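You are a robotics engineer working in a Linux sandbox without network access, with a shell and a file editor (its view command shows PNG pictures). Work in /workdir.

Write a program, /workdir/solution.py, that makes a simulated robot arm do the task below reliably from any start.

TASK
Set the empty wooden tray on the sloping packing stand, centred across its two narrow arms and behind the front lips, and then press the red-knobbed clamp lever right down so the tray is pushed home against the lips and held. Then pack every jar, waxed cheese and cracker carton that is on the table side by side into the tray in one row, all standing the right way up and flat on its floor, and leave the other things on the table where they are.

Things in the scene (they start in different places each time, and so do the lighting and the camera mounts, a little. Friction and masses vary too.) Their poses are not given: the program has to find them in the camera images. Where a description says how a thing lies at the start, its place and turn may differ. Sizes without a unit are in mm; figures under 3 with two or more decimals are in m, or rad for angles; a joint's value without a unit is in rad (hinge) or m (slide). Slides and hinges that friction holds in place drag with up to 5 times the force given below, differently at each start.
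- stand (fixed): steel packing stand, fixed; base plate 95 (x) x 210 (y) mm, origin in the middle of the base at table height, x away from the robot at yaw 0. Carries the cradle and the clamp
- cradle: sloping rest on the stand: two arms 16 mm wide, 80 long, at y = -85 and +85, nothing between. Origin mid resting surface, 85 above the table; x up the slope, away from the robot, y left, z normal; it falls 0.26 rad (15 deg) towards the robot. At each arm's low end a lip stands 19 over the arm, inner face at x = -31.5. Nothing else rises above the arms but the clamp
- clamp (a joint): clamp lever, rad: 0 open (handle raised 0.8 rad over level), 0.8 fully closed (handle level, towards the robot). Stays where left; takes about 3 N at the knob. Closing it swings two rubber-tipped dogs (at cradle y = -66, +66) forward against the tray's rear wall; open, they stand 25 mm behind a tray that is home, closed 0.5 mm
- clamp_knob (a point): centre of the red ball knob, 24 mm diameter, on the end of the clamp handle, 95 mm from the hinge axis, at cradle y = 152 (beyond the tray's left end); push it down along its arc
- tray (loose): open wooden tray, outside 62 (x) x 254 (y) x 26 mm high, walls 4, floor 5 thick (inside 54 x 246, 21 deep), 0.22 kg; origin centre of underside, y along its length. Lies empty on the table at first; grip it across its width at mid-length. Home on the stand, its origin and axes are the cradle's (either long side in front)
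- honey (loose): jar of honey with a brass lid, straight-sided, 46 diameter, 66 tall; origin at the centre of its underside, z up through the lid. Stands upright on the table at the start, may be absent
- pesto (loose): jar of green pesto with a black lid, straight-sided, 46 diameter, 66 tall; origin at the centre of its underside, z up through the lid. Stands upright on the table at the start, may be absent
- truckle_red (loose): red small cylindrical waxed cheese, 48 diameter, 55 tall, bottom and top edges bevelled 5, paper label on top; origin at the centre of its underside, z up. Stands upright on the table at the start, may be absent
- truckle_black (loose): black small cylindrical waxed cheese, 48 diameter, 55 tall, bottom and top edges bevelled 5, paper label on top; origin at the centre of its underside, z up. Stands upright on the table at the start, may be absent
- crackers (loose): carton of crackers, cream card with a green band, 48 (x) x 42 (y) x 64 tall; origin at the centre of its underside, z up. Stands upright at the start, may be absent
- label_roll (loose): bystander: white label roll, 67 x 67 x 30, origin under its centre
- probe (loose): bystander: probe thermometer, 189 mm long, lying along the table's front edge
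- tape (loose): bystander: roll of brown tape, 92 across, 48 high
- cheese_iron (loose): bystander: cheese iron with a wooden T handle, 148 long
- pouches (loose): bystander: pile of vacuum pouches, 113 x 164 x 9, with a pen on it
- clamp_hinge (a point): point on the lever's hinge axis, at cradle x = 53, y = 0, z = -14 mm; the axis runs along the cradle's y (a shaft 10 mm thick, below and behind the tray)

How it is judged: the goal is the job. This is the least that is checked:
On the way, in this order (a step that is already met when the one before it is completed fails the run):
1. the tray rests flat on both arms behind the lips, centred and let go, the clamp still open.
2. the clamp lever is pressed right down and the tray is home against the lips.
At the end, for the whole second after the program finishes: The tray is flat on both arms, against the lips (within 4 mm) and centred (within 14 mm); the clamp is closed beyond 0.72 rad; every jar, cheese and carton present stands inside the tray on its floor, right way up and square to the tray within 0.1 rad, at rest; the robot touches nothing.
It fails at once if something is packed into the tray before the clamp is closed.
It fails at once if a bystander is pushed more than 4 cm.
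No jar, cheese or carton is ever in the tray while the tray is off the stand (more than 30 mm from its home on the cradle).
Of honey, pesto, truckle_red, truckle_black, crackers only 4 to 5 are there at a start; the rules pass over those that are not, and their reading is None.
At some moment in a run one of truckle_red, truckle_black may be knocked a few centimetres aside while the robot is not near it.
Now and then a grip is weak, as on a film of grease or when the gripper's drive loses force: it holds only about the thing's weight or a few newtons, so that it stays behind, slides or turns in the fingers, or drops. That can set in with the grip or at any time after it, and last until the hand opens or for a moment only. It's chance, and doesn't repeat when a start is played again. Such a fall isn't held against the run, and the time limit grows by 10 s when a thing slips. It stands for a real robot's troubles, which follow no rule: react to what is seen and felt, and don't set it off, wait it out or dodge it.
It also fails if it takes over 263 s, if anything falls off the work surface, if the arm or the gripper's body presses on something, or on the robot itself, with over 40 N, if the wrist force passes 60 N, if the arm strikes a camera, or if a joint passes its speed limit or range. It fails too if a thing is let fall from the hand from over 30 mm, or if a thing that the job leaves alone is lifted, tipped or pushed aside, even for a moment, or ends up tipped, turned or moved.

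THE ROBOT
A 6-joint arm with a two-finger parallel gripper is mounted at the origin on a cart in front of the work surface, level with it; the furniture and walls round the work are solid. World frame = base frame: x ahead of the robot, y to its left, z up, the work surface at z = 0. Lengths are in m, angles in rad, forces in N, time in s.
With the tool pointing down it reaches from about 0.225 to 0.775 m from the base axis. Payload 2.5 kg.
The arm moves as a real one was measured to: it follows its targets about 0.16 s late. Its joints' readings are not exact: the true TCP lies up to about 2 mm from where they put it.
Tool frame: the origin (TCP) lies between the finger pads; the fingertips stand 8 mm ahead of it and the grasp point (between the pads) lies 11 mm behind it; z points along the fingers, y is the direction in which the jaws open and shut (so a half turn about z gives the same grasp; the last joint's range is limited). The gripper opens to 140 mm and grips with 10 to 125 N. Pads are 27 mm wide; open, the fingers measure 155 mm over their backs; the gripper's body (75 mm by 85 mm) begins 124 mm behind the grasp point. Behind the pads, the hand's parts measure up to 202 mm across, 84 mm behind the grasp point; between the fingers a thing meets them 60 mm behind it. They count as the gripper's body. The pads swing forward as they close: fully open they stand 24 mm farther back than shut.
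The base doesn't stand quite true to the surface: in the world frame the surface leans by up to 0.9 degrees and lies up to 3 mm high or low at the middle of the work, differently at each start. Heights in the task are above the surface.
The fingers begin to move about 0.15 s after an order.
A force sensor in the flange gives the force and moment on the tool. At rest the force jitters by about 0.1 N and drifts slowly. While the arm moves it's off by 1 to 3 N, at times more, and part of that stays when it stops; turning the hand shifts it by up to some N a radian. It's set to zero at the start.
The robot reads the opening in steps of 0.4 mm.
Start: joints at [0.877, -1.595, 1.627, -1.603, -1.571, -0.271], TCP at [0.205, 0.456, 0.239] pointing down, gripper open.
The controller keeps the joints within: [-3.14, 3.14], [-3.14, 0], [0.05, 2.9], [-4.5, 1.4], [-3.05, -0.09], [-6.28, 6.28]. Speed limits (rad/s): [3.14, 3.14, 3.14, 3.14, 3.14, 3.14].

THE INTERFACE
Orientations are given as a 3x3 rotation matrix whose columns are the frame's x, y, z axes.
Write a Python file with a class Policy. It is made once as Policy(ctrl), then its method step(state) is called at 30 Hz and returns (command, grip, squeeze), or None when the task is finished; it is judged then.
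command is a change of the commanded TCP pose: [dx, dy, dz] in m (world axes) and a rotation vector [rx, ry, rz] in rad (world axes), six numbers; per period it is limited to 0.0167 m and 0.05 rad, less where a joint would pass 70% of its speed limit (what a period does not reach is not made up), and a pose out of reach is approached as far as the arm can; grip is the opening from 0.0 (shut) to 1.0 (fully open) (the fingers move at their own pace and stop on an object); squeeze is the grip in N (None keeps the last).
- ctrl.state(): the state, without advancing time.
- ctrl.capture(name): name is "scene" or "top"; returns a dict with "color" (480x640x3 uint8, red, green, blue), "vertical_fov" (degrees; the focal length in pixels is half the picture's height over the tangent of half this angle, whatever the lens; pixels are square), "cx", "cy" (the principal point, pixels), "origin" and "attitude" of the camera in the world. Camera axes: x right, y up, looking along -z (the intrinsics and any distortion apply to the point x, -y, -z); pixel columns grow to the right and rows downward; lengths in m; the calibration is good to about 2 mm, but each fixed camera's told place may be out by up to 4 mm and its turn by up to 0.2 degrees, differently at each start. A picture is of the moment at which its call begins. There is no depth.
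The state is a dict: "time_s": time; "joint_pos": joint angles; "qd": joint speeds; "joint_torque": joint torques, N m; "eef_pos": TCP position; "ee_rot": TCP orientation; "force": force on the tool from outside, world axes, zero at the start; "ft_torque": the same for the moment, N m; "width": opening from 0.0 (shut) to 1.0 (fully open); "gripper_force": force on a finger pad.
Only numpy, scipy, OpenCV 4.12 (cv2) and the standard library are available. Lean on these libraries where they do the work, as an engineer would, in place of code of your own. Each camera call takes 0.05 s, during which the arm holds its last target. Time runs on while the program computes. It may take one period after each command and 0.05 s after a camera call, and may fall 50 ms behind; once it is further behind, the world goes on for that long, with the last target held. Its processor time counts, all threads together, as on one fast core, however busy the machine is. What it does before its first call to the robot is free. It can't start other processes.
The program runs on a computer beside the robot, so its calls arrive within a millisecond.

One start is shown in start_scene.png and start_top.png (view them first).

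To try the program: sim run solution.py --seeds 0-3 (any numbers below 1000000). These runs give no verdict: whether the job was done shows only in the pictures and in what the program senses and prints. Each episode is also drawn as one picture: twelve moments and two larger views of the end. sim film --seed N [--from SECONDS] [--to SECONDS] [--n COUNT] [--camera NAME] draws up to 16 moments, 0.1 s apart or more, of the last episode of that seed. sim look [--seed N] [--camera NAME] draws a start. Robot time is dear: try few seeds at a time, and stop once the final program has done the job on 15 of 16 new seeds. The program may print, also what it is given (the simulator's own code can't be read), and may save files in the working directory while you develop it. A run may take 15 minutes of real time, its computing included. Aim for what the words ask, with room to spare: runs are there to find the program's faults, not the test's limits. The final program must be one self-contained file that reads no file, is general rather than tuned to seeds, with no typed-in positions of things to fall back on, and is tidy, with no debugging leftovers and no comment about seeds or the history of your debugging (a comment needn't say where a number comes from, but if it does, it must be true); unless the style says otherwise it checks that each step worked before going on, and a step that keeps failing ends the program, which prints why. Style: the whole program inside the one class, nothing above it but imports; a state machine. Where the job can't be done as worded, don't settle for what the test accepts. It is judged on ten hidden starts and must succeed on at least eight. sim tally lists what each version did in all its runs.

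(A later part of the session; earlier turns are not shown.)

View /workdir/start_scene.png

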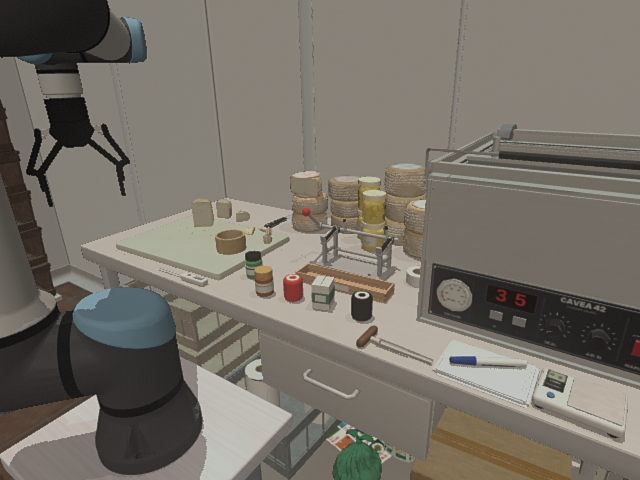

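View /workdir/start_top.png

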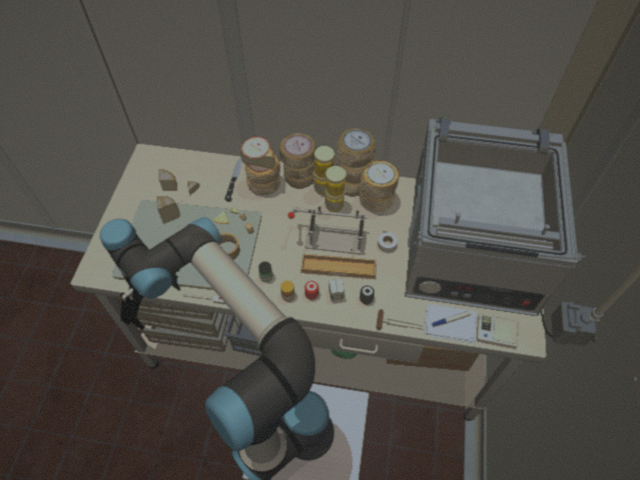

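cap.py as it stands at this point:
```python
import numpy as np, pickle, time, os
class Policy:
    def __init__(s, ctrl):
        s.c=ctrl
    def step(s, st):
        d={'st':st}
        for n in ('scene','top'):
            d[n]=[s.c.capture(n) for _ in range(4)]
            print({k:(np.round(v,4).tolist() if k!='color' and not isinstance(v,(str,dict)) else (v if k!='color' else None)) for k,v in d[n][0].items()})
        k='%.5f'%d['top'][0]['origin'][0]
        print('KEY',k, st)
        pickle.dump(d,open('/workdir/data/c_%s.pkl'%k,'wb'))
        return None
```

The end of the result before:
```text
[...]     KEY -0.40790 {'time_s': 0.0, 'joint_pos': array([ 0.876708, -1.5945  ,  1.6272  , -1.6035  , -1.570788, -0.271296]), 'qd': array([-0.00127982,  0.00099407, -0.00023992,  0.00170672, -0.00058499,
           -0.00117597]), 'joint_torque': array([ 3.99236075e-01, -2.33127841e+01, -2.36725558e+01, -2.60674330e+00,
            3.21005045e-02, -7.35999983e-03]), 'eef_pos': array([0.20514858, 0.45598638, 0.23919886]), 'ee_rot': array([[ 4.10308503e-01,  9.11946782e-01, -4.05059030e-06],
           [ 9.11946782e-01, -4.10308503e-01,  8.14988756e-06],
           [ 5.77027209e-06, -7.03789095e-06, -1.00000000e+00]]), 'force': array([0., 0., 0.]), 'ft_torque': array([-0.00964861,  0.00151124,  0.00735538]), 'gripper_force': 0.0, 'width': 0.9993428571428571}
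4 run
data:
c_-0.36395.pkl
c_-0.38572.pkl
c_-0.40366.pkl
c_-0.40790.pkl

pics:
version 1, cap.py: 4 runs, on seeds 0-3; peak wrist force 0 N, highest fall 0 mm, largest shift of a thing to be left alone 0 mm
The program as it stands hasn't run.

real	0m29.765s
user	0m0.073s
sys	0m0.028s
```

```bash
cd /workdir; sim run cap.py --seeds 4-15 > cap.log; python3 - <<'E'
import re,os
keys={0:'-0.38572',1:'-0.36395',2:'-0.40366',3:'-0.40790'}
t=open('cap.log').read()
for s,k in re.findall(r'seed (\d+):.*?KEY (\S+)',t,re.S): keys[int(s)]=k
for s,k in keys.items(): os.rename(f'data/c_{k}.pkl',f'data/s{s}.pkl')
E
cat > u.py <<'E'
import numpy as np, pickle, cv2
def load(s): return pickle.load(open(f'/workdir/data/s{s}.pkl','rb'))
def proj(c,P):
    q=(np.asarray(P,float)-c['origin'])@np.asarray(c['attitude'])
    f=240/np.tan(np.radians(c['vertical_fov'])/2)
    return np.stack([c['cx']+f*q[...,0]/-q[...,2],c['cy']+f*q[...,1]/q[...,2]],-1)
def back(c,uv,z):
    f=240/np.tan(np.radians(c['vertical_fov'])/2)
    d=np.asarray(c['attitude'])@np.array([(uv[0]-c['cx'])/f,-(uv[1]-c['cy'])/f,-1])
    return c['origin']+d*(z-c['origin'][2])/d[2]
def avg(l): return np.mean([c['color'] for c in l],0).astype(np.float32)
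def save(n,im): cv2.imwrite(n,np.clip(im,0,255).astype(np.uint8)[...,::-1])
E
python3 - <<'E'
from u import *
for n,w,h,k in(('scene',260,180,2),('top',200,160,2.5)):
    T=[]
    for s in range(16):
        d=load(s);c=d[n][0];u,v=proj(c,[.55,-.03,.03]).astype(int)
        T.append(cv2.resize(avg(d[n])[v-h//2:v+h//2,u-w//2:u+w//2],None,fx=k,fy=k,interpolation=cv2.INTER_CUBIC))
    save(f'm_{n}.png',np.vstack([np.hstack(T[i:i+4]) for i in range(0,16,4)]))
d=load(0)
for n,w,h,k in(('scene',220,160,7),('top',170,130,8)):
    c=d[n][0];u,v=proj(c,[.55,-.03,.03]).astype(int)
    save(f'z_{n}.png',cv2.resize(avg(d[n])[v-h//2:v+h//2,u-w//2:u+w//2],None,fx=k,fy=k,interpolation=cv2.INTER_CUBIC))
    print(np.std([c['color'].astype(float) for c in d[n]],0,ddof=1).mean())
E
```

View /workdir/m_scene.png

View /workdir/m_top.png

View /workdir/z_scene.png

View /workdir/z_top.png

```text
0.5352655999406857
2.0602561210119497
```

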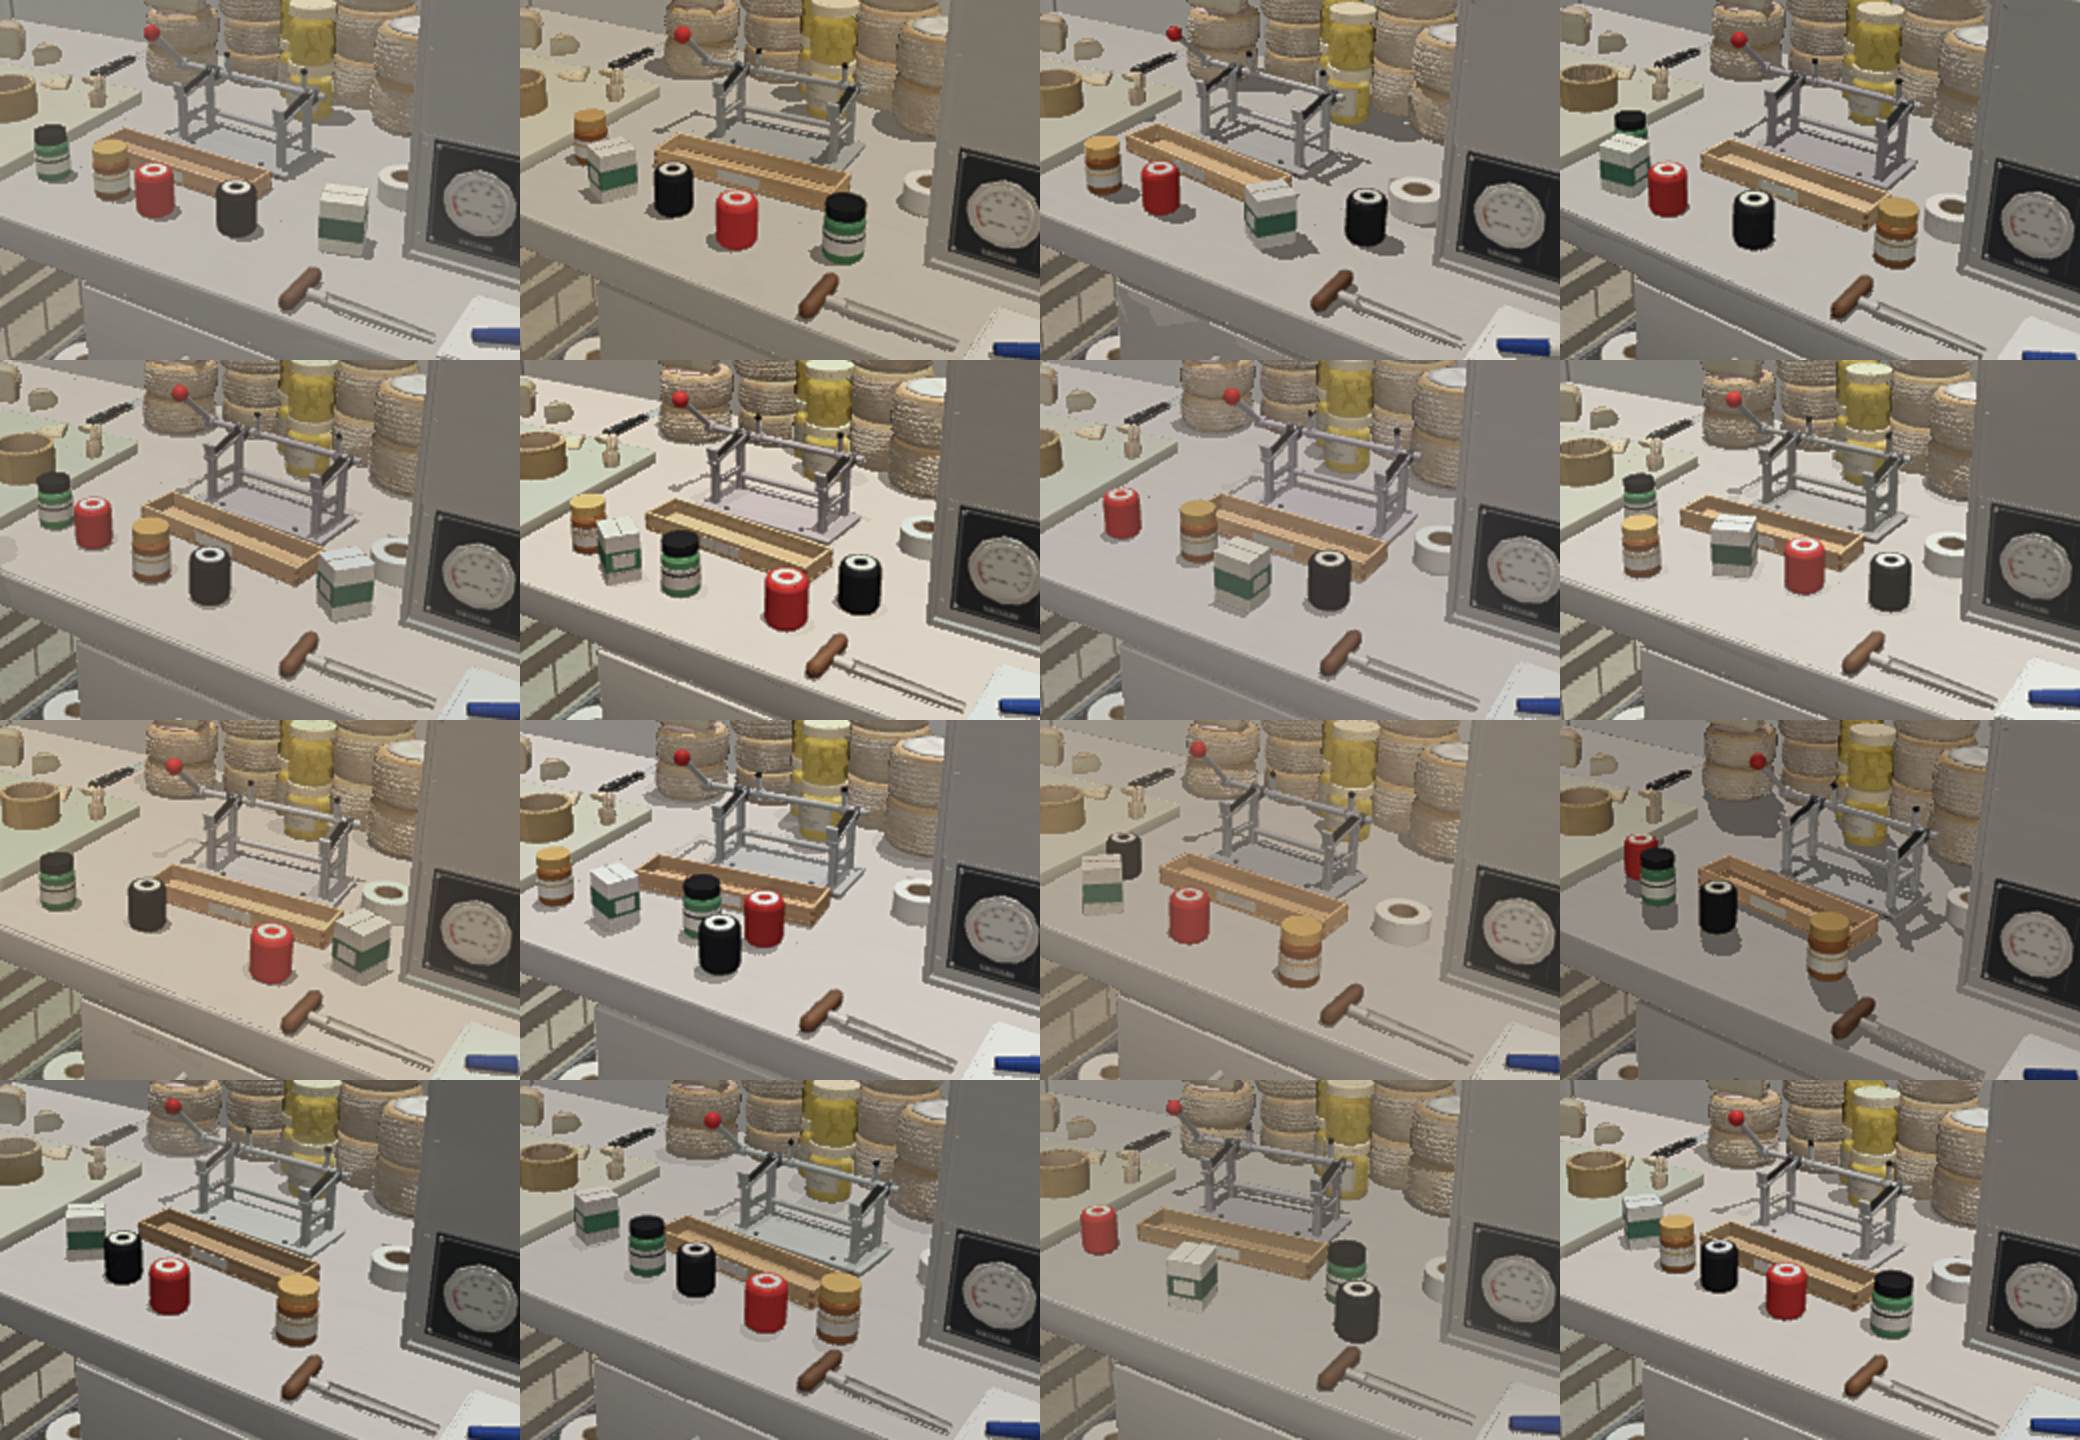

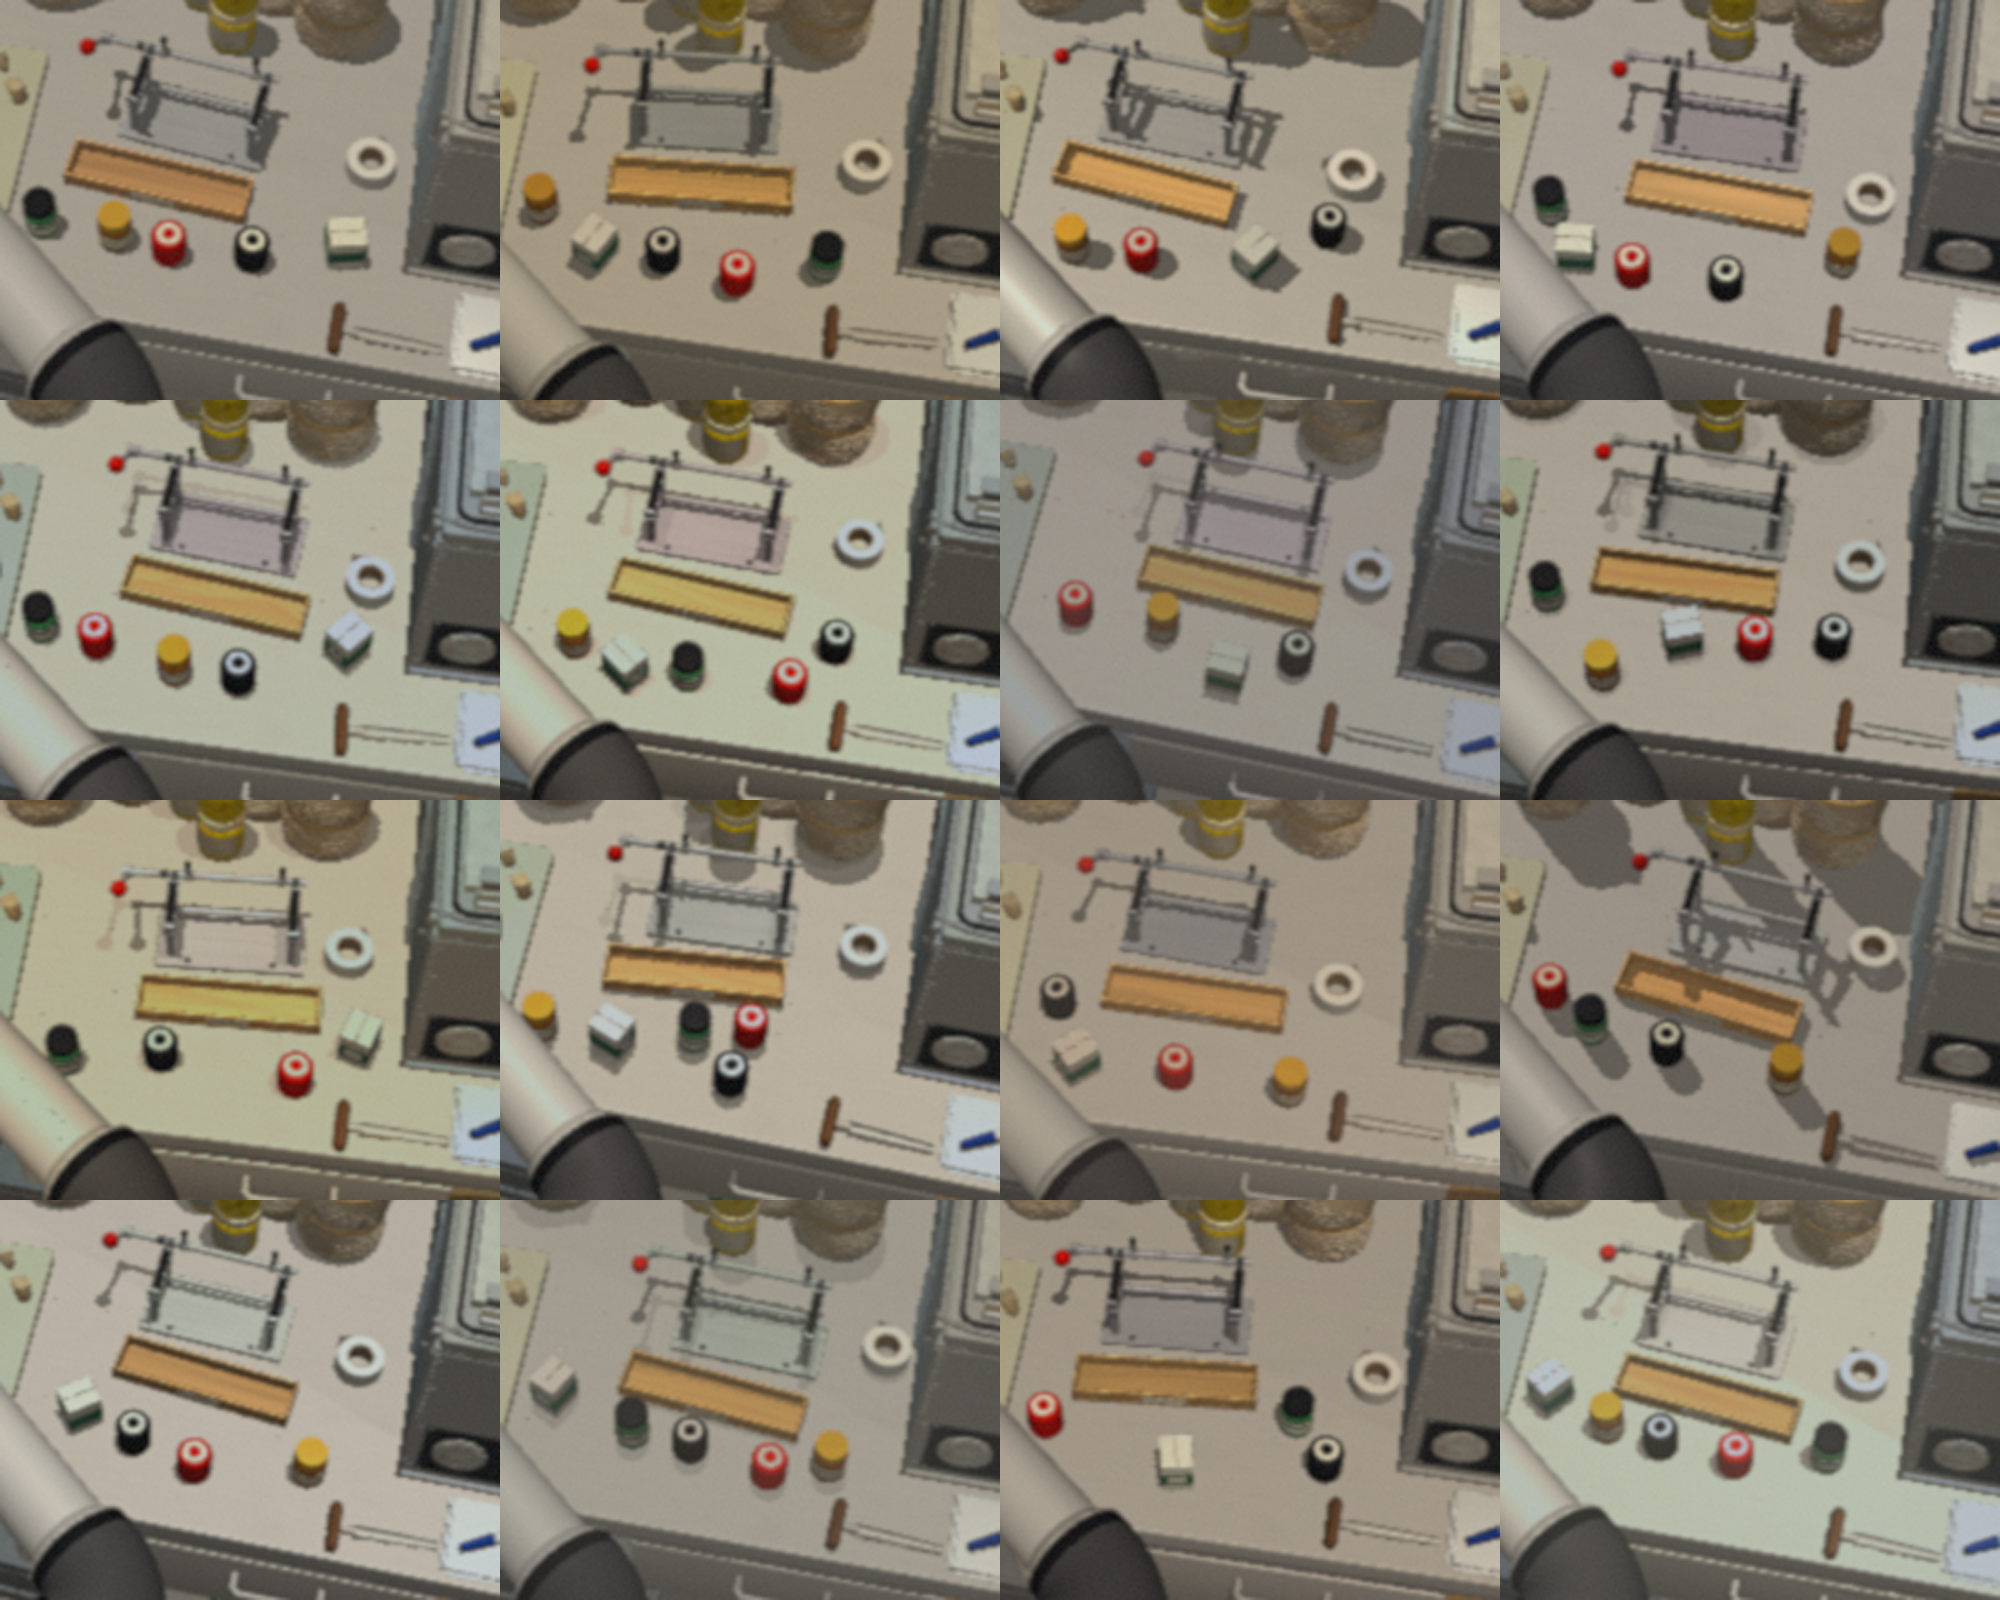

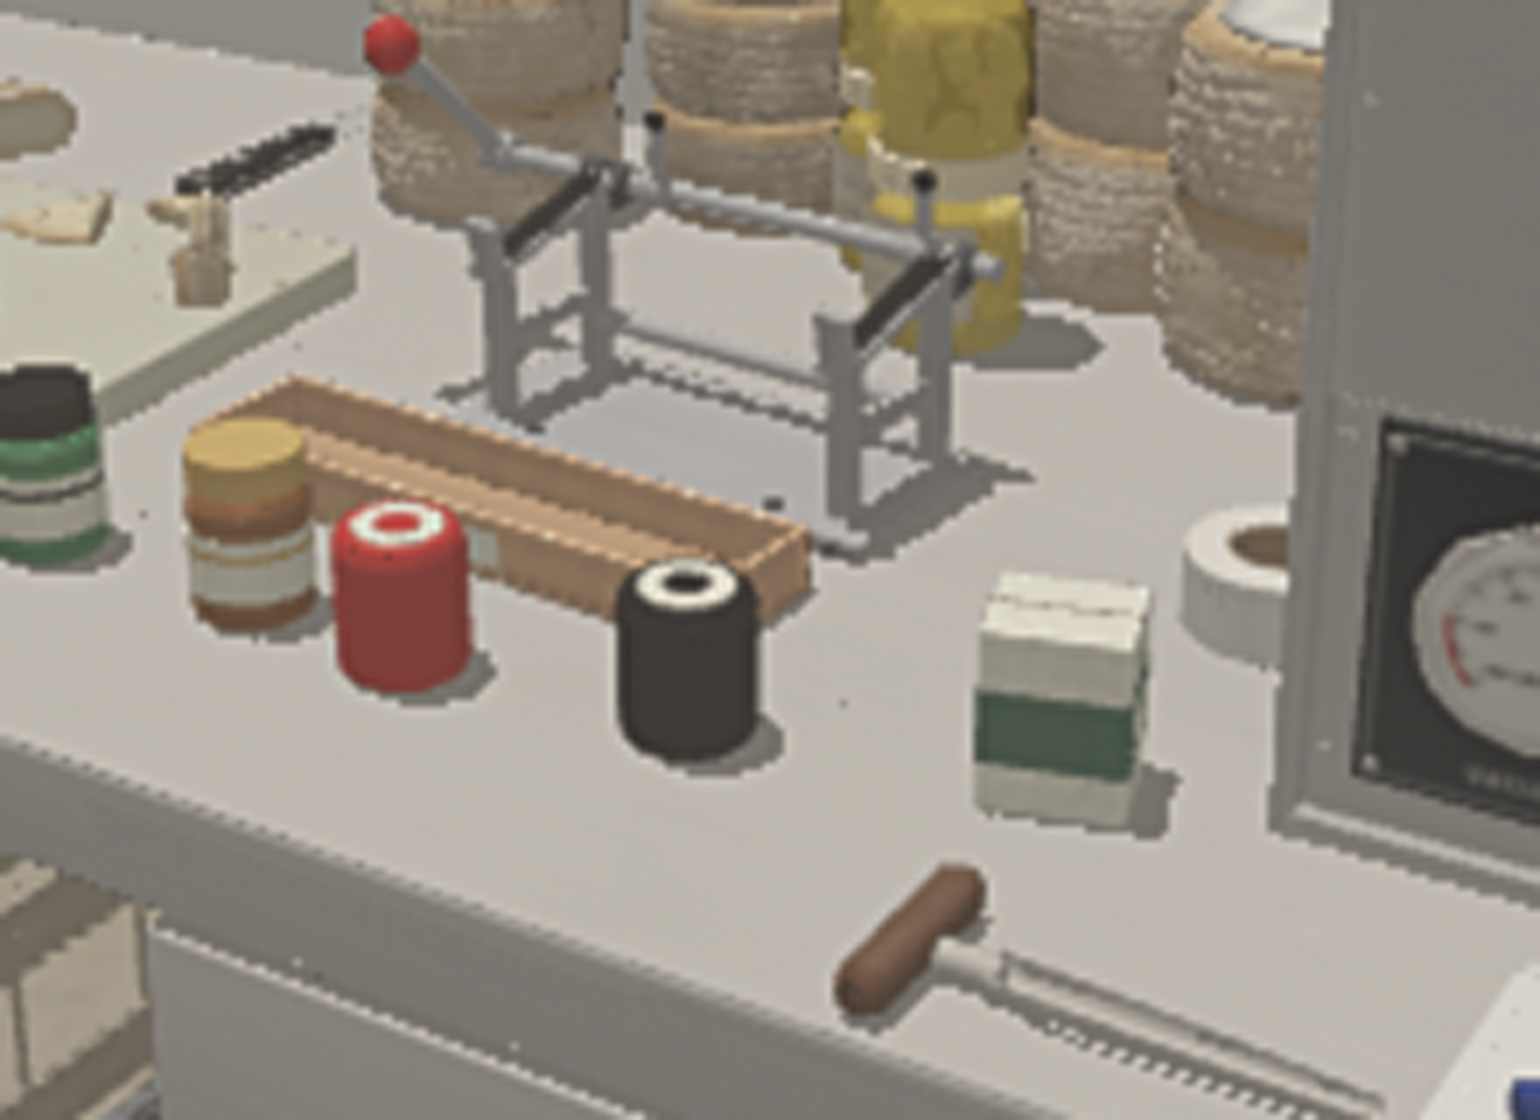

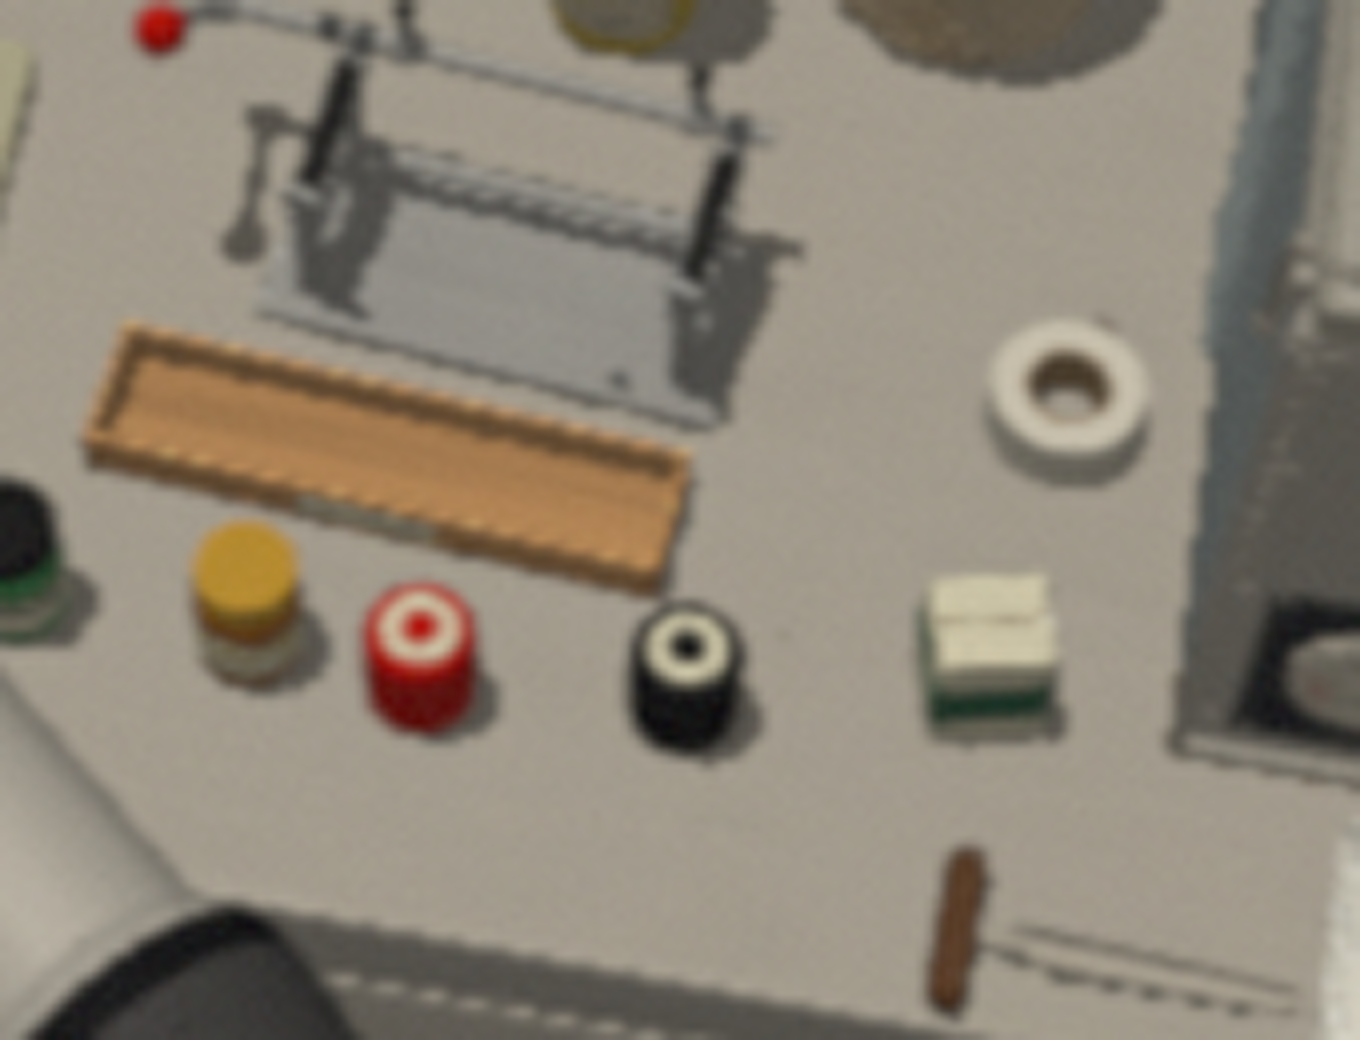

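```bash
cd /workdir; cat >> u.py <<'E'
def ray(c,uv):
    f=240/np.tan(np.radians(c['vertical_fov'])/2)
    d=np.asarray(c['attitude'])@np.array([(uv[0]-c['cx'])/f,-(uv[1]-c['cy'])/f,-1]); return d/np.linalg.norm(d)
def tri(cs,uvs):
    A=np.zeros((3,3));b=np.zeros(3)
    for c,uv in zip(cs,uvs):
        d=ray(c,uv);M=np.eye(3)-np.outer(d,d);A+=M;b+=M@c['origin']
    return np.linalg.solve(A,b)
E
python3 - <<'E'
from u import *
for s in range(16):
    d=load(s);uv=[];uv2=[]
    for n in('scene','top'):
        im=avg(d[n]);m=(im[...,0]>1.9*im[...,1])&(im[...,0]>1.9*im[...,2])&(im[...,0]>80)
        k,l,st,ce=cv2.connectedComponentsWithStats(m.astype(np.uint8))
        g=proj(d[n][0],[.63,.14,.15]);i=1+np.argmin(np.linalg.norm(ce[1:]-g,axis=1)+100*(st[1:,4]<8));uv.append(ce[i])
    cs=[d['scene'][0],d['top'][0]];P=tri(cs,uv);print(s,P.round(4),[(proj(c,P)-u).round(1) for c,u in zip(cs,uv)])
d=load(0)
# rectified
xs=np.arange(.95,.25,-.001);ys=np.arange(.55,-.55,-.001)
G=np.stack(list(np.meshgrid(xs,ys,indexing='ij'))+[np.zeros((len(xs),len(ys)))],-1)
R=[]
for s in range(16):
    d=load(s);uv=proj(d['top'][0],G).astype(np.float32);R.append(cv2.remap(avg(d['top']),uv,None,cv2.INTER_LINEAR))
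im=np.ascontiguousarray((np.min(R,0)+np.mean(R,0))*.65)
for x in np.arange(.3,.95,.1): cv2.line(im,(0,int((.95-x)*1000)),(1100,int((.95-x)*1000)),(0,0,255));cv2.putText(im,'%.1f'%x,(0,int((.95-x)*1000)),0,.5,(255,255,0))
for y in np.arange(-.5,.55,.1): cv2.line(im,(int((.55-y)*1000),0),(int((.55-y)*1000),700),(0,0,255));cv2.putText(im,'%.1f'%y,(int((.55-y)*1000),20),0,.5,(255,255,0))
save('r.png',im)
d=load(0);save('f.png',cv2.resize(np.hstack([avg(d['scene']),avg(d['top'])]),None,fx=1.5,fy=1.5))
E
cat > cap2.py <<'E'
import numpy as np, pickle
from scipy.spatial.transform import Rotation as Ro
class Policy:
    def __init__(s, ctrl):
        s.c=ctrl; s.g=s.run()
    def step(s, st):
        s.st=st
        return next(s.g,None)
    def move(s,p,R,g):
        dp=np.array(p)-s.p; dr=Ro.from_matrix(R@s.R.T).as_rotvec()
        n=int(30*max(np.linalg.norm(dp)/.22,np.linalg.norm(dr)/.8,.5))
        u=(1-np.cos(np.linspace(0,np.pi,n+1)))/2
        for k in list(np.diff(u))+[0]*14:
            yield np.r_[dp,dr]*k,g,20
            s.log.append(s.st)
        s.p=np.array(p);s.R=R
        print(s.st['time_s'],(s.st['eef_pos']-s.p).round(4),s.st['force'].round(2),s.st['width'],s.st['gripper_force'],s.st['joint_pos'].round(2))
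    def run(s):
        s.p=s.st['eef_pos'];s.R=s.st['ee_rot'];s.log=[];out=[]
        D=np.array([[0,1,0],[1,0,0],[0,0,-1.]])
        for p,yaw,tilt,g in [((.45,.22,.16),0,(0,0,0),.5),((.45,.1,.13),0,(-.6,0,0),.5),((.45,.1,.13),0,(-.6,0,0),0),((.45,.1,.13),-1.2,(-.6,0,0),.5),((.48,-.05,.12),-1.2,(-.6,0,0),.5),((.5,0,.12),0,(0,0,0),.5)]:
            yield from s.move(p,Ro.from_rotvec(tilt).as_matrix()@Ro.from_rotvec([0,0,yaw]).as_matrix()@D,g)
            out.append({'st':s.st,**{n:[s.c.capture(n) for _ in range(k)] for n,k in(('scene',1),('top',3))}})
        pickle.dump((out,s.log),open('/workdir/data/fing.pkl','wb'))
E
sim run cap2.py --seeds 0
python3 - <<'E'
from u import *
out,log=pickle.load(open('data/fing.pkl','rb'))
rows=[]
for n in('scene','top'):
    T=[]
    for d in out:
        c=d[n][0];p=proj(c,d['st']['eef_pos']);u,v=p.astype(int)
        t=cv2.resize(avg(d[n])[v-55:v+25,u-40:u+40],None,fx=7,fy=7,interpolation=cv2.INTER_NEAREST)
        cv2.circle(t,(int((p[0]-u+40.5)*7),int((p[1]-v+55.5)*7)),3,(255,0,0),-1);T.append(t)
    rows+=[np.hstack(T[:3]),np.hstack(T[3:])]
save('g.png',np.vstack(rows))
E
```

View /workdir/r.png

View /workdir/f.png

View /workdir/g.png

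```text
0 [0.6724 0.2215 0.1561] [array([ 0.1, -0. ]), array([-0.1,  0.1])]
1 [0.6644 0.203  0.1438] [array([-0.9,  0.3]), array([ 0.6, -0.5])]
2 [0.6645 0.2549 0.149 ] [array([ 1. , -0.4]), array([-0.7,  0.6])]
3 [0.6516 0.1743 0.1487] [array([ 0.7, -0.2]), array([-0.5,  0.3])]
4 [0.6629 0.1713 0.1526] [array([ 0.3, -0.1]), array([-0.2,  0.1])]
5 [0.6575 0.1919 0.1496] [array([ 0.4, -0.1]), array([-0.3,  0.2])]
6 [0.6688 0.1482 0.1516] [array([ 0.2, -0.1]), array([-0.1,  0.1])]
7 [0.6868 0.1924 0.1488] [array([ 0.3, -0.1]), array([-0.2,  0.2])]
8 [0.6312 0.1615 0.1486] [array([ 0., -0.]), array([-0.,  0.])]
9 [0.666  0.1914 0.1477] [array([ 1.1, -0.4]), array([-0.8,  0.5])]
10 [0.6603 0.2107 0.157 ] [array([-0.1,  0. ]), array([ 0.1, -0.1])]
11 [0.6686 0.1486 0.1451] [array([-0.1,  0. ]), array([ 0.1, -0.1])]
12 [0.6866 0.2031 0.1526] [array([ 0.2, -0.1]), array([-0.2,  0.1])]
13 [0.6625 0.1484 0.1493] [array([ 0.8, -0.2]), array([-0.5,  0.4])]
14 [0.6569 0.2484 0.1543] [array([-0.6,  0.2]), array([ 0.4, -0.4])]
15 [0.674  0.1914 0.1511] [array([-1. ,  0.3]), array([ 0.7, -0.5])]
seed 0: ran (11.96 s, 0.06 s of it while the program computed)
  peaks (forces smoothed over 0.04 s; joint_speed as a share of its limit): {'wrist_N': 1.75, 'joint_speed': 0.45}
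  printed:
    2.0333 [-0.  0.  0.] [-1.8   0.55 -0.41] 0.49967142857142854 0.0 [ 0.18 -1.57  1.8  -1.81 -1.57 -1.39]
    3.4333 [-0.      0.0001 -0.    ] [-2.29 -0.83 -2.51] 0.49967142857142854 0.0 [ 0.32 -1.43  1.84 -1.77 -2.14 -1.19]
    4.6 [-0.  0.  0.] [-2.26 -0.65 -2.55] 0.0 0.0 [ 0.32 -1.43  1.84 -1.77 -2.14 -1.19]
    6.7667 [-0.  0.  0.] [ 2.77 -2.24 -1.41] 0.49967142857142854 0.0 [ 0.32 -1.43  1.84 -1.77 -2.14  0.01]
    8.1 [-0.      0.0001  0.    ] [ 3.2  -1.94 -1.35] 0.49967142857142854 0.0 [ 0.01 -1.48  1.98 -2.06 -2.17 -0.36]
    10.4 [-0. -0. -0.] [-2.16 -0.03 -0.03] 0.49967142857142854 0.0 [-0.27 -1.54  1.88 -1.91 -1.57 -1.84]
seed 0 drawn, picture: /workdir/pics/film_17_0.png
1 run
```

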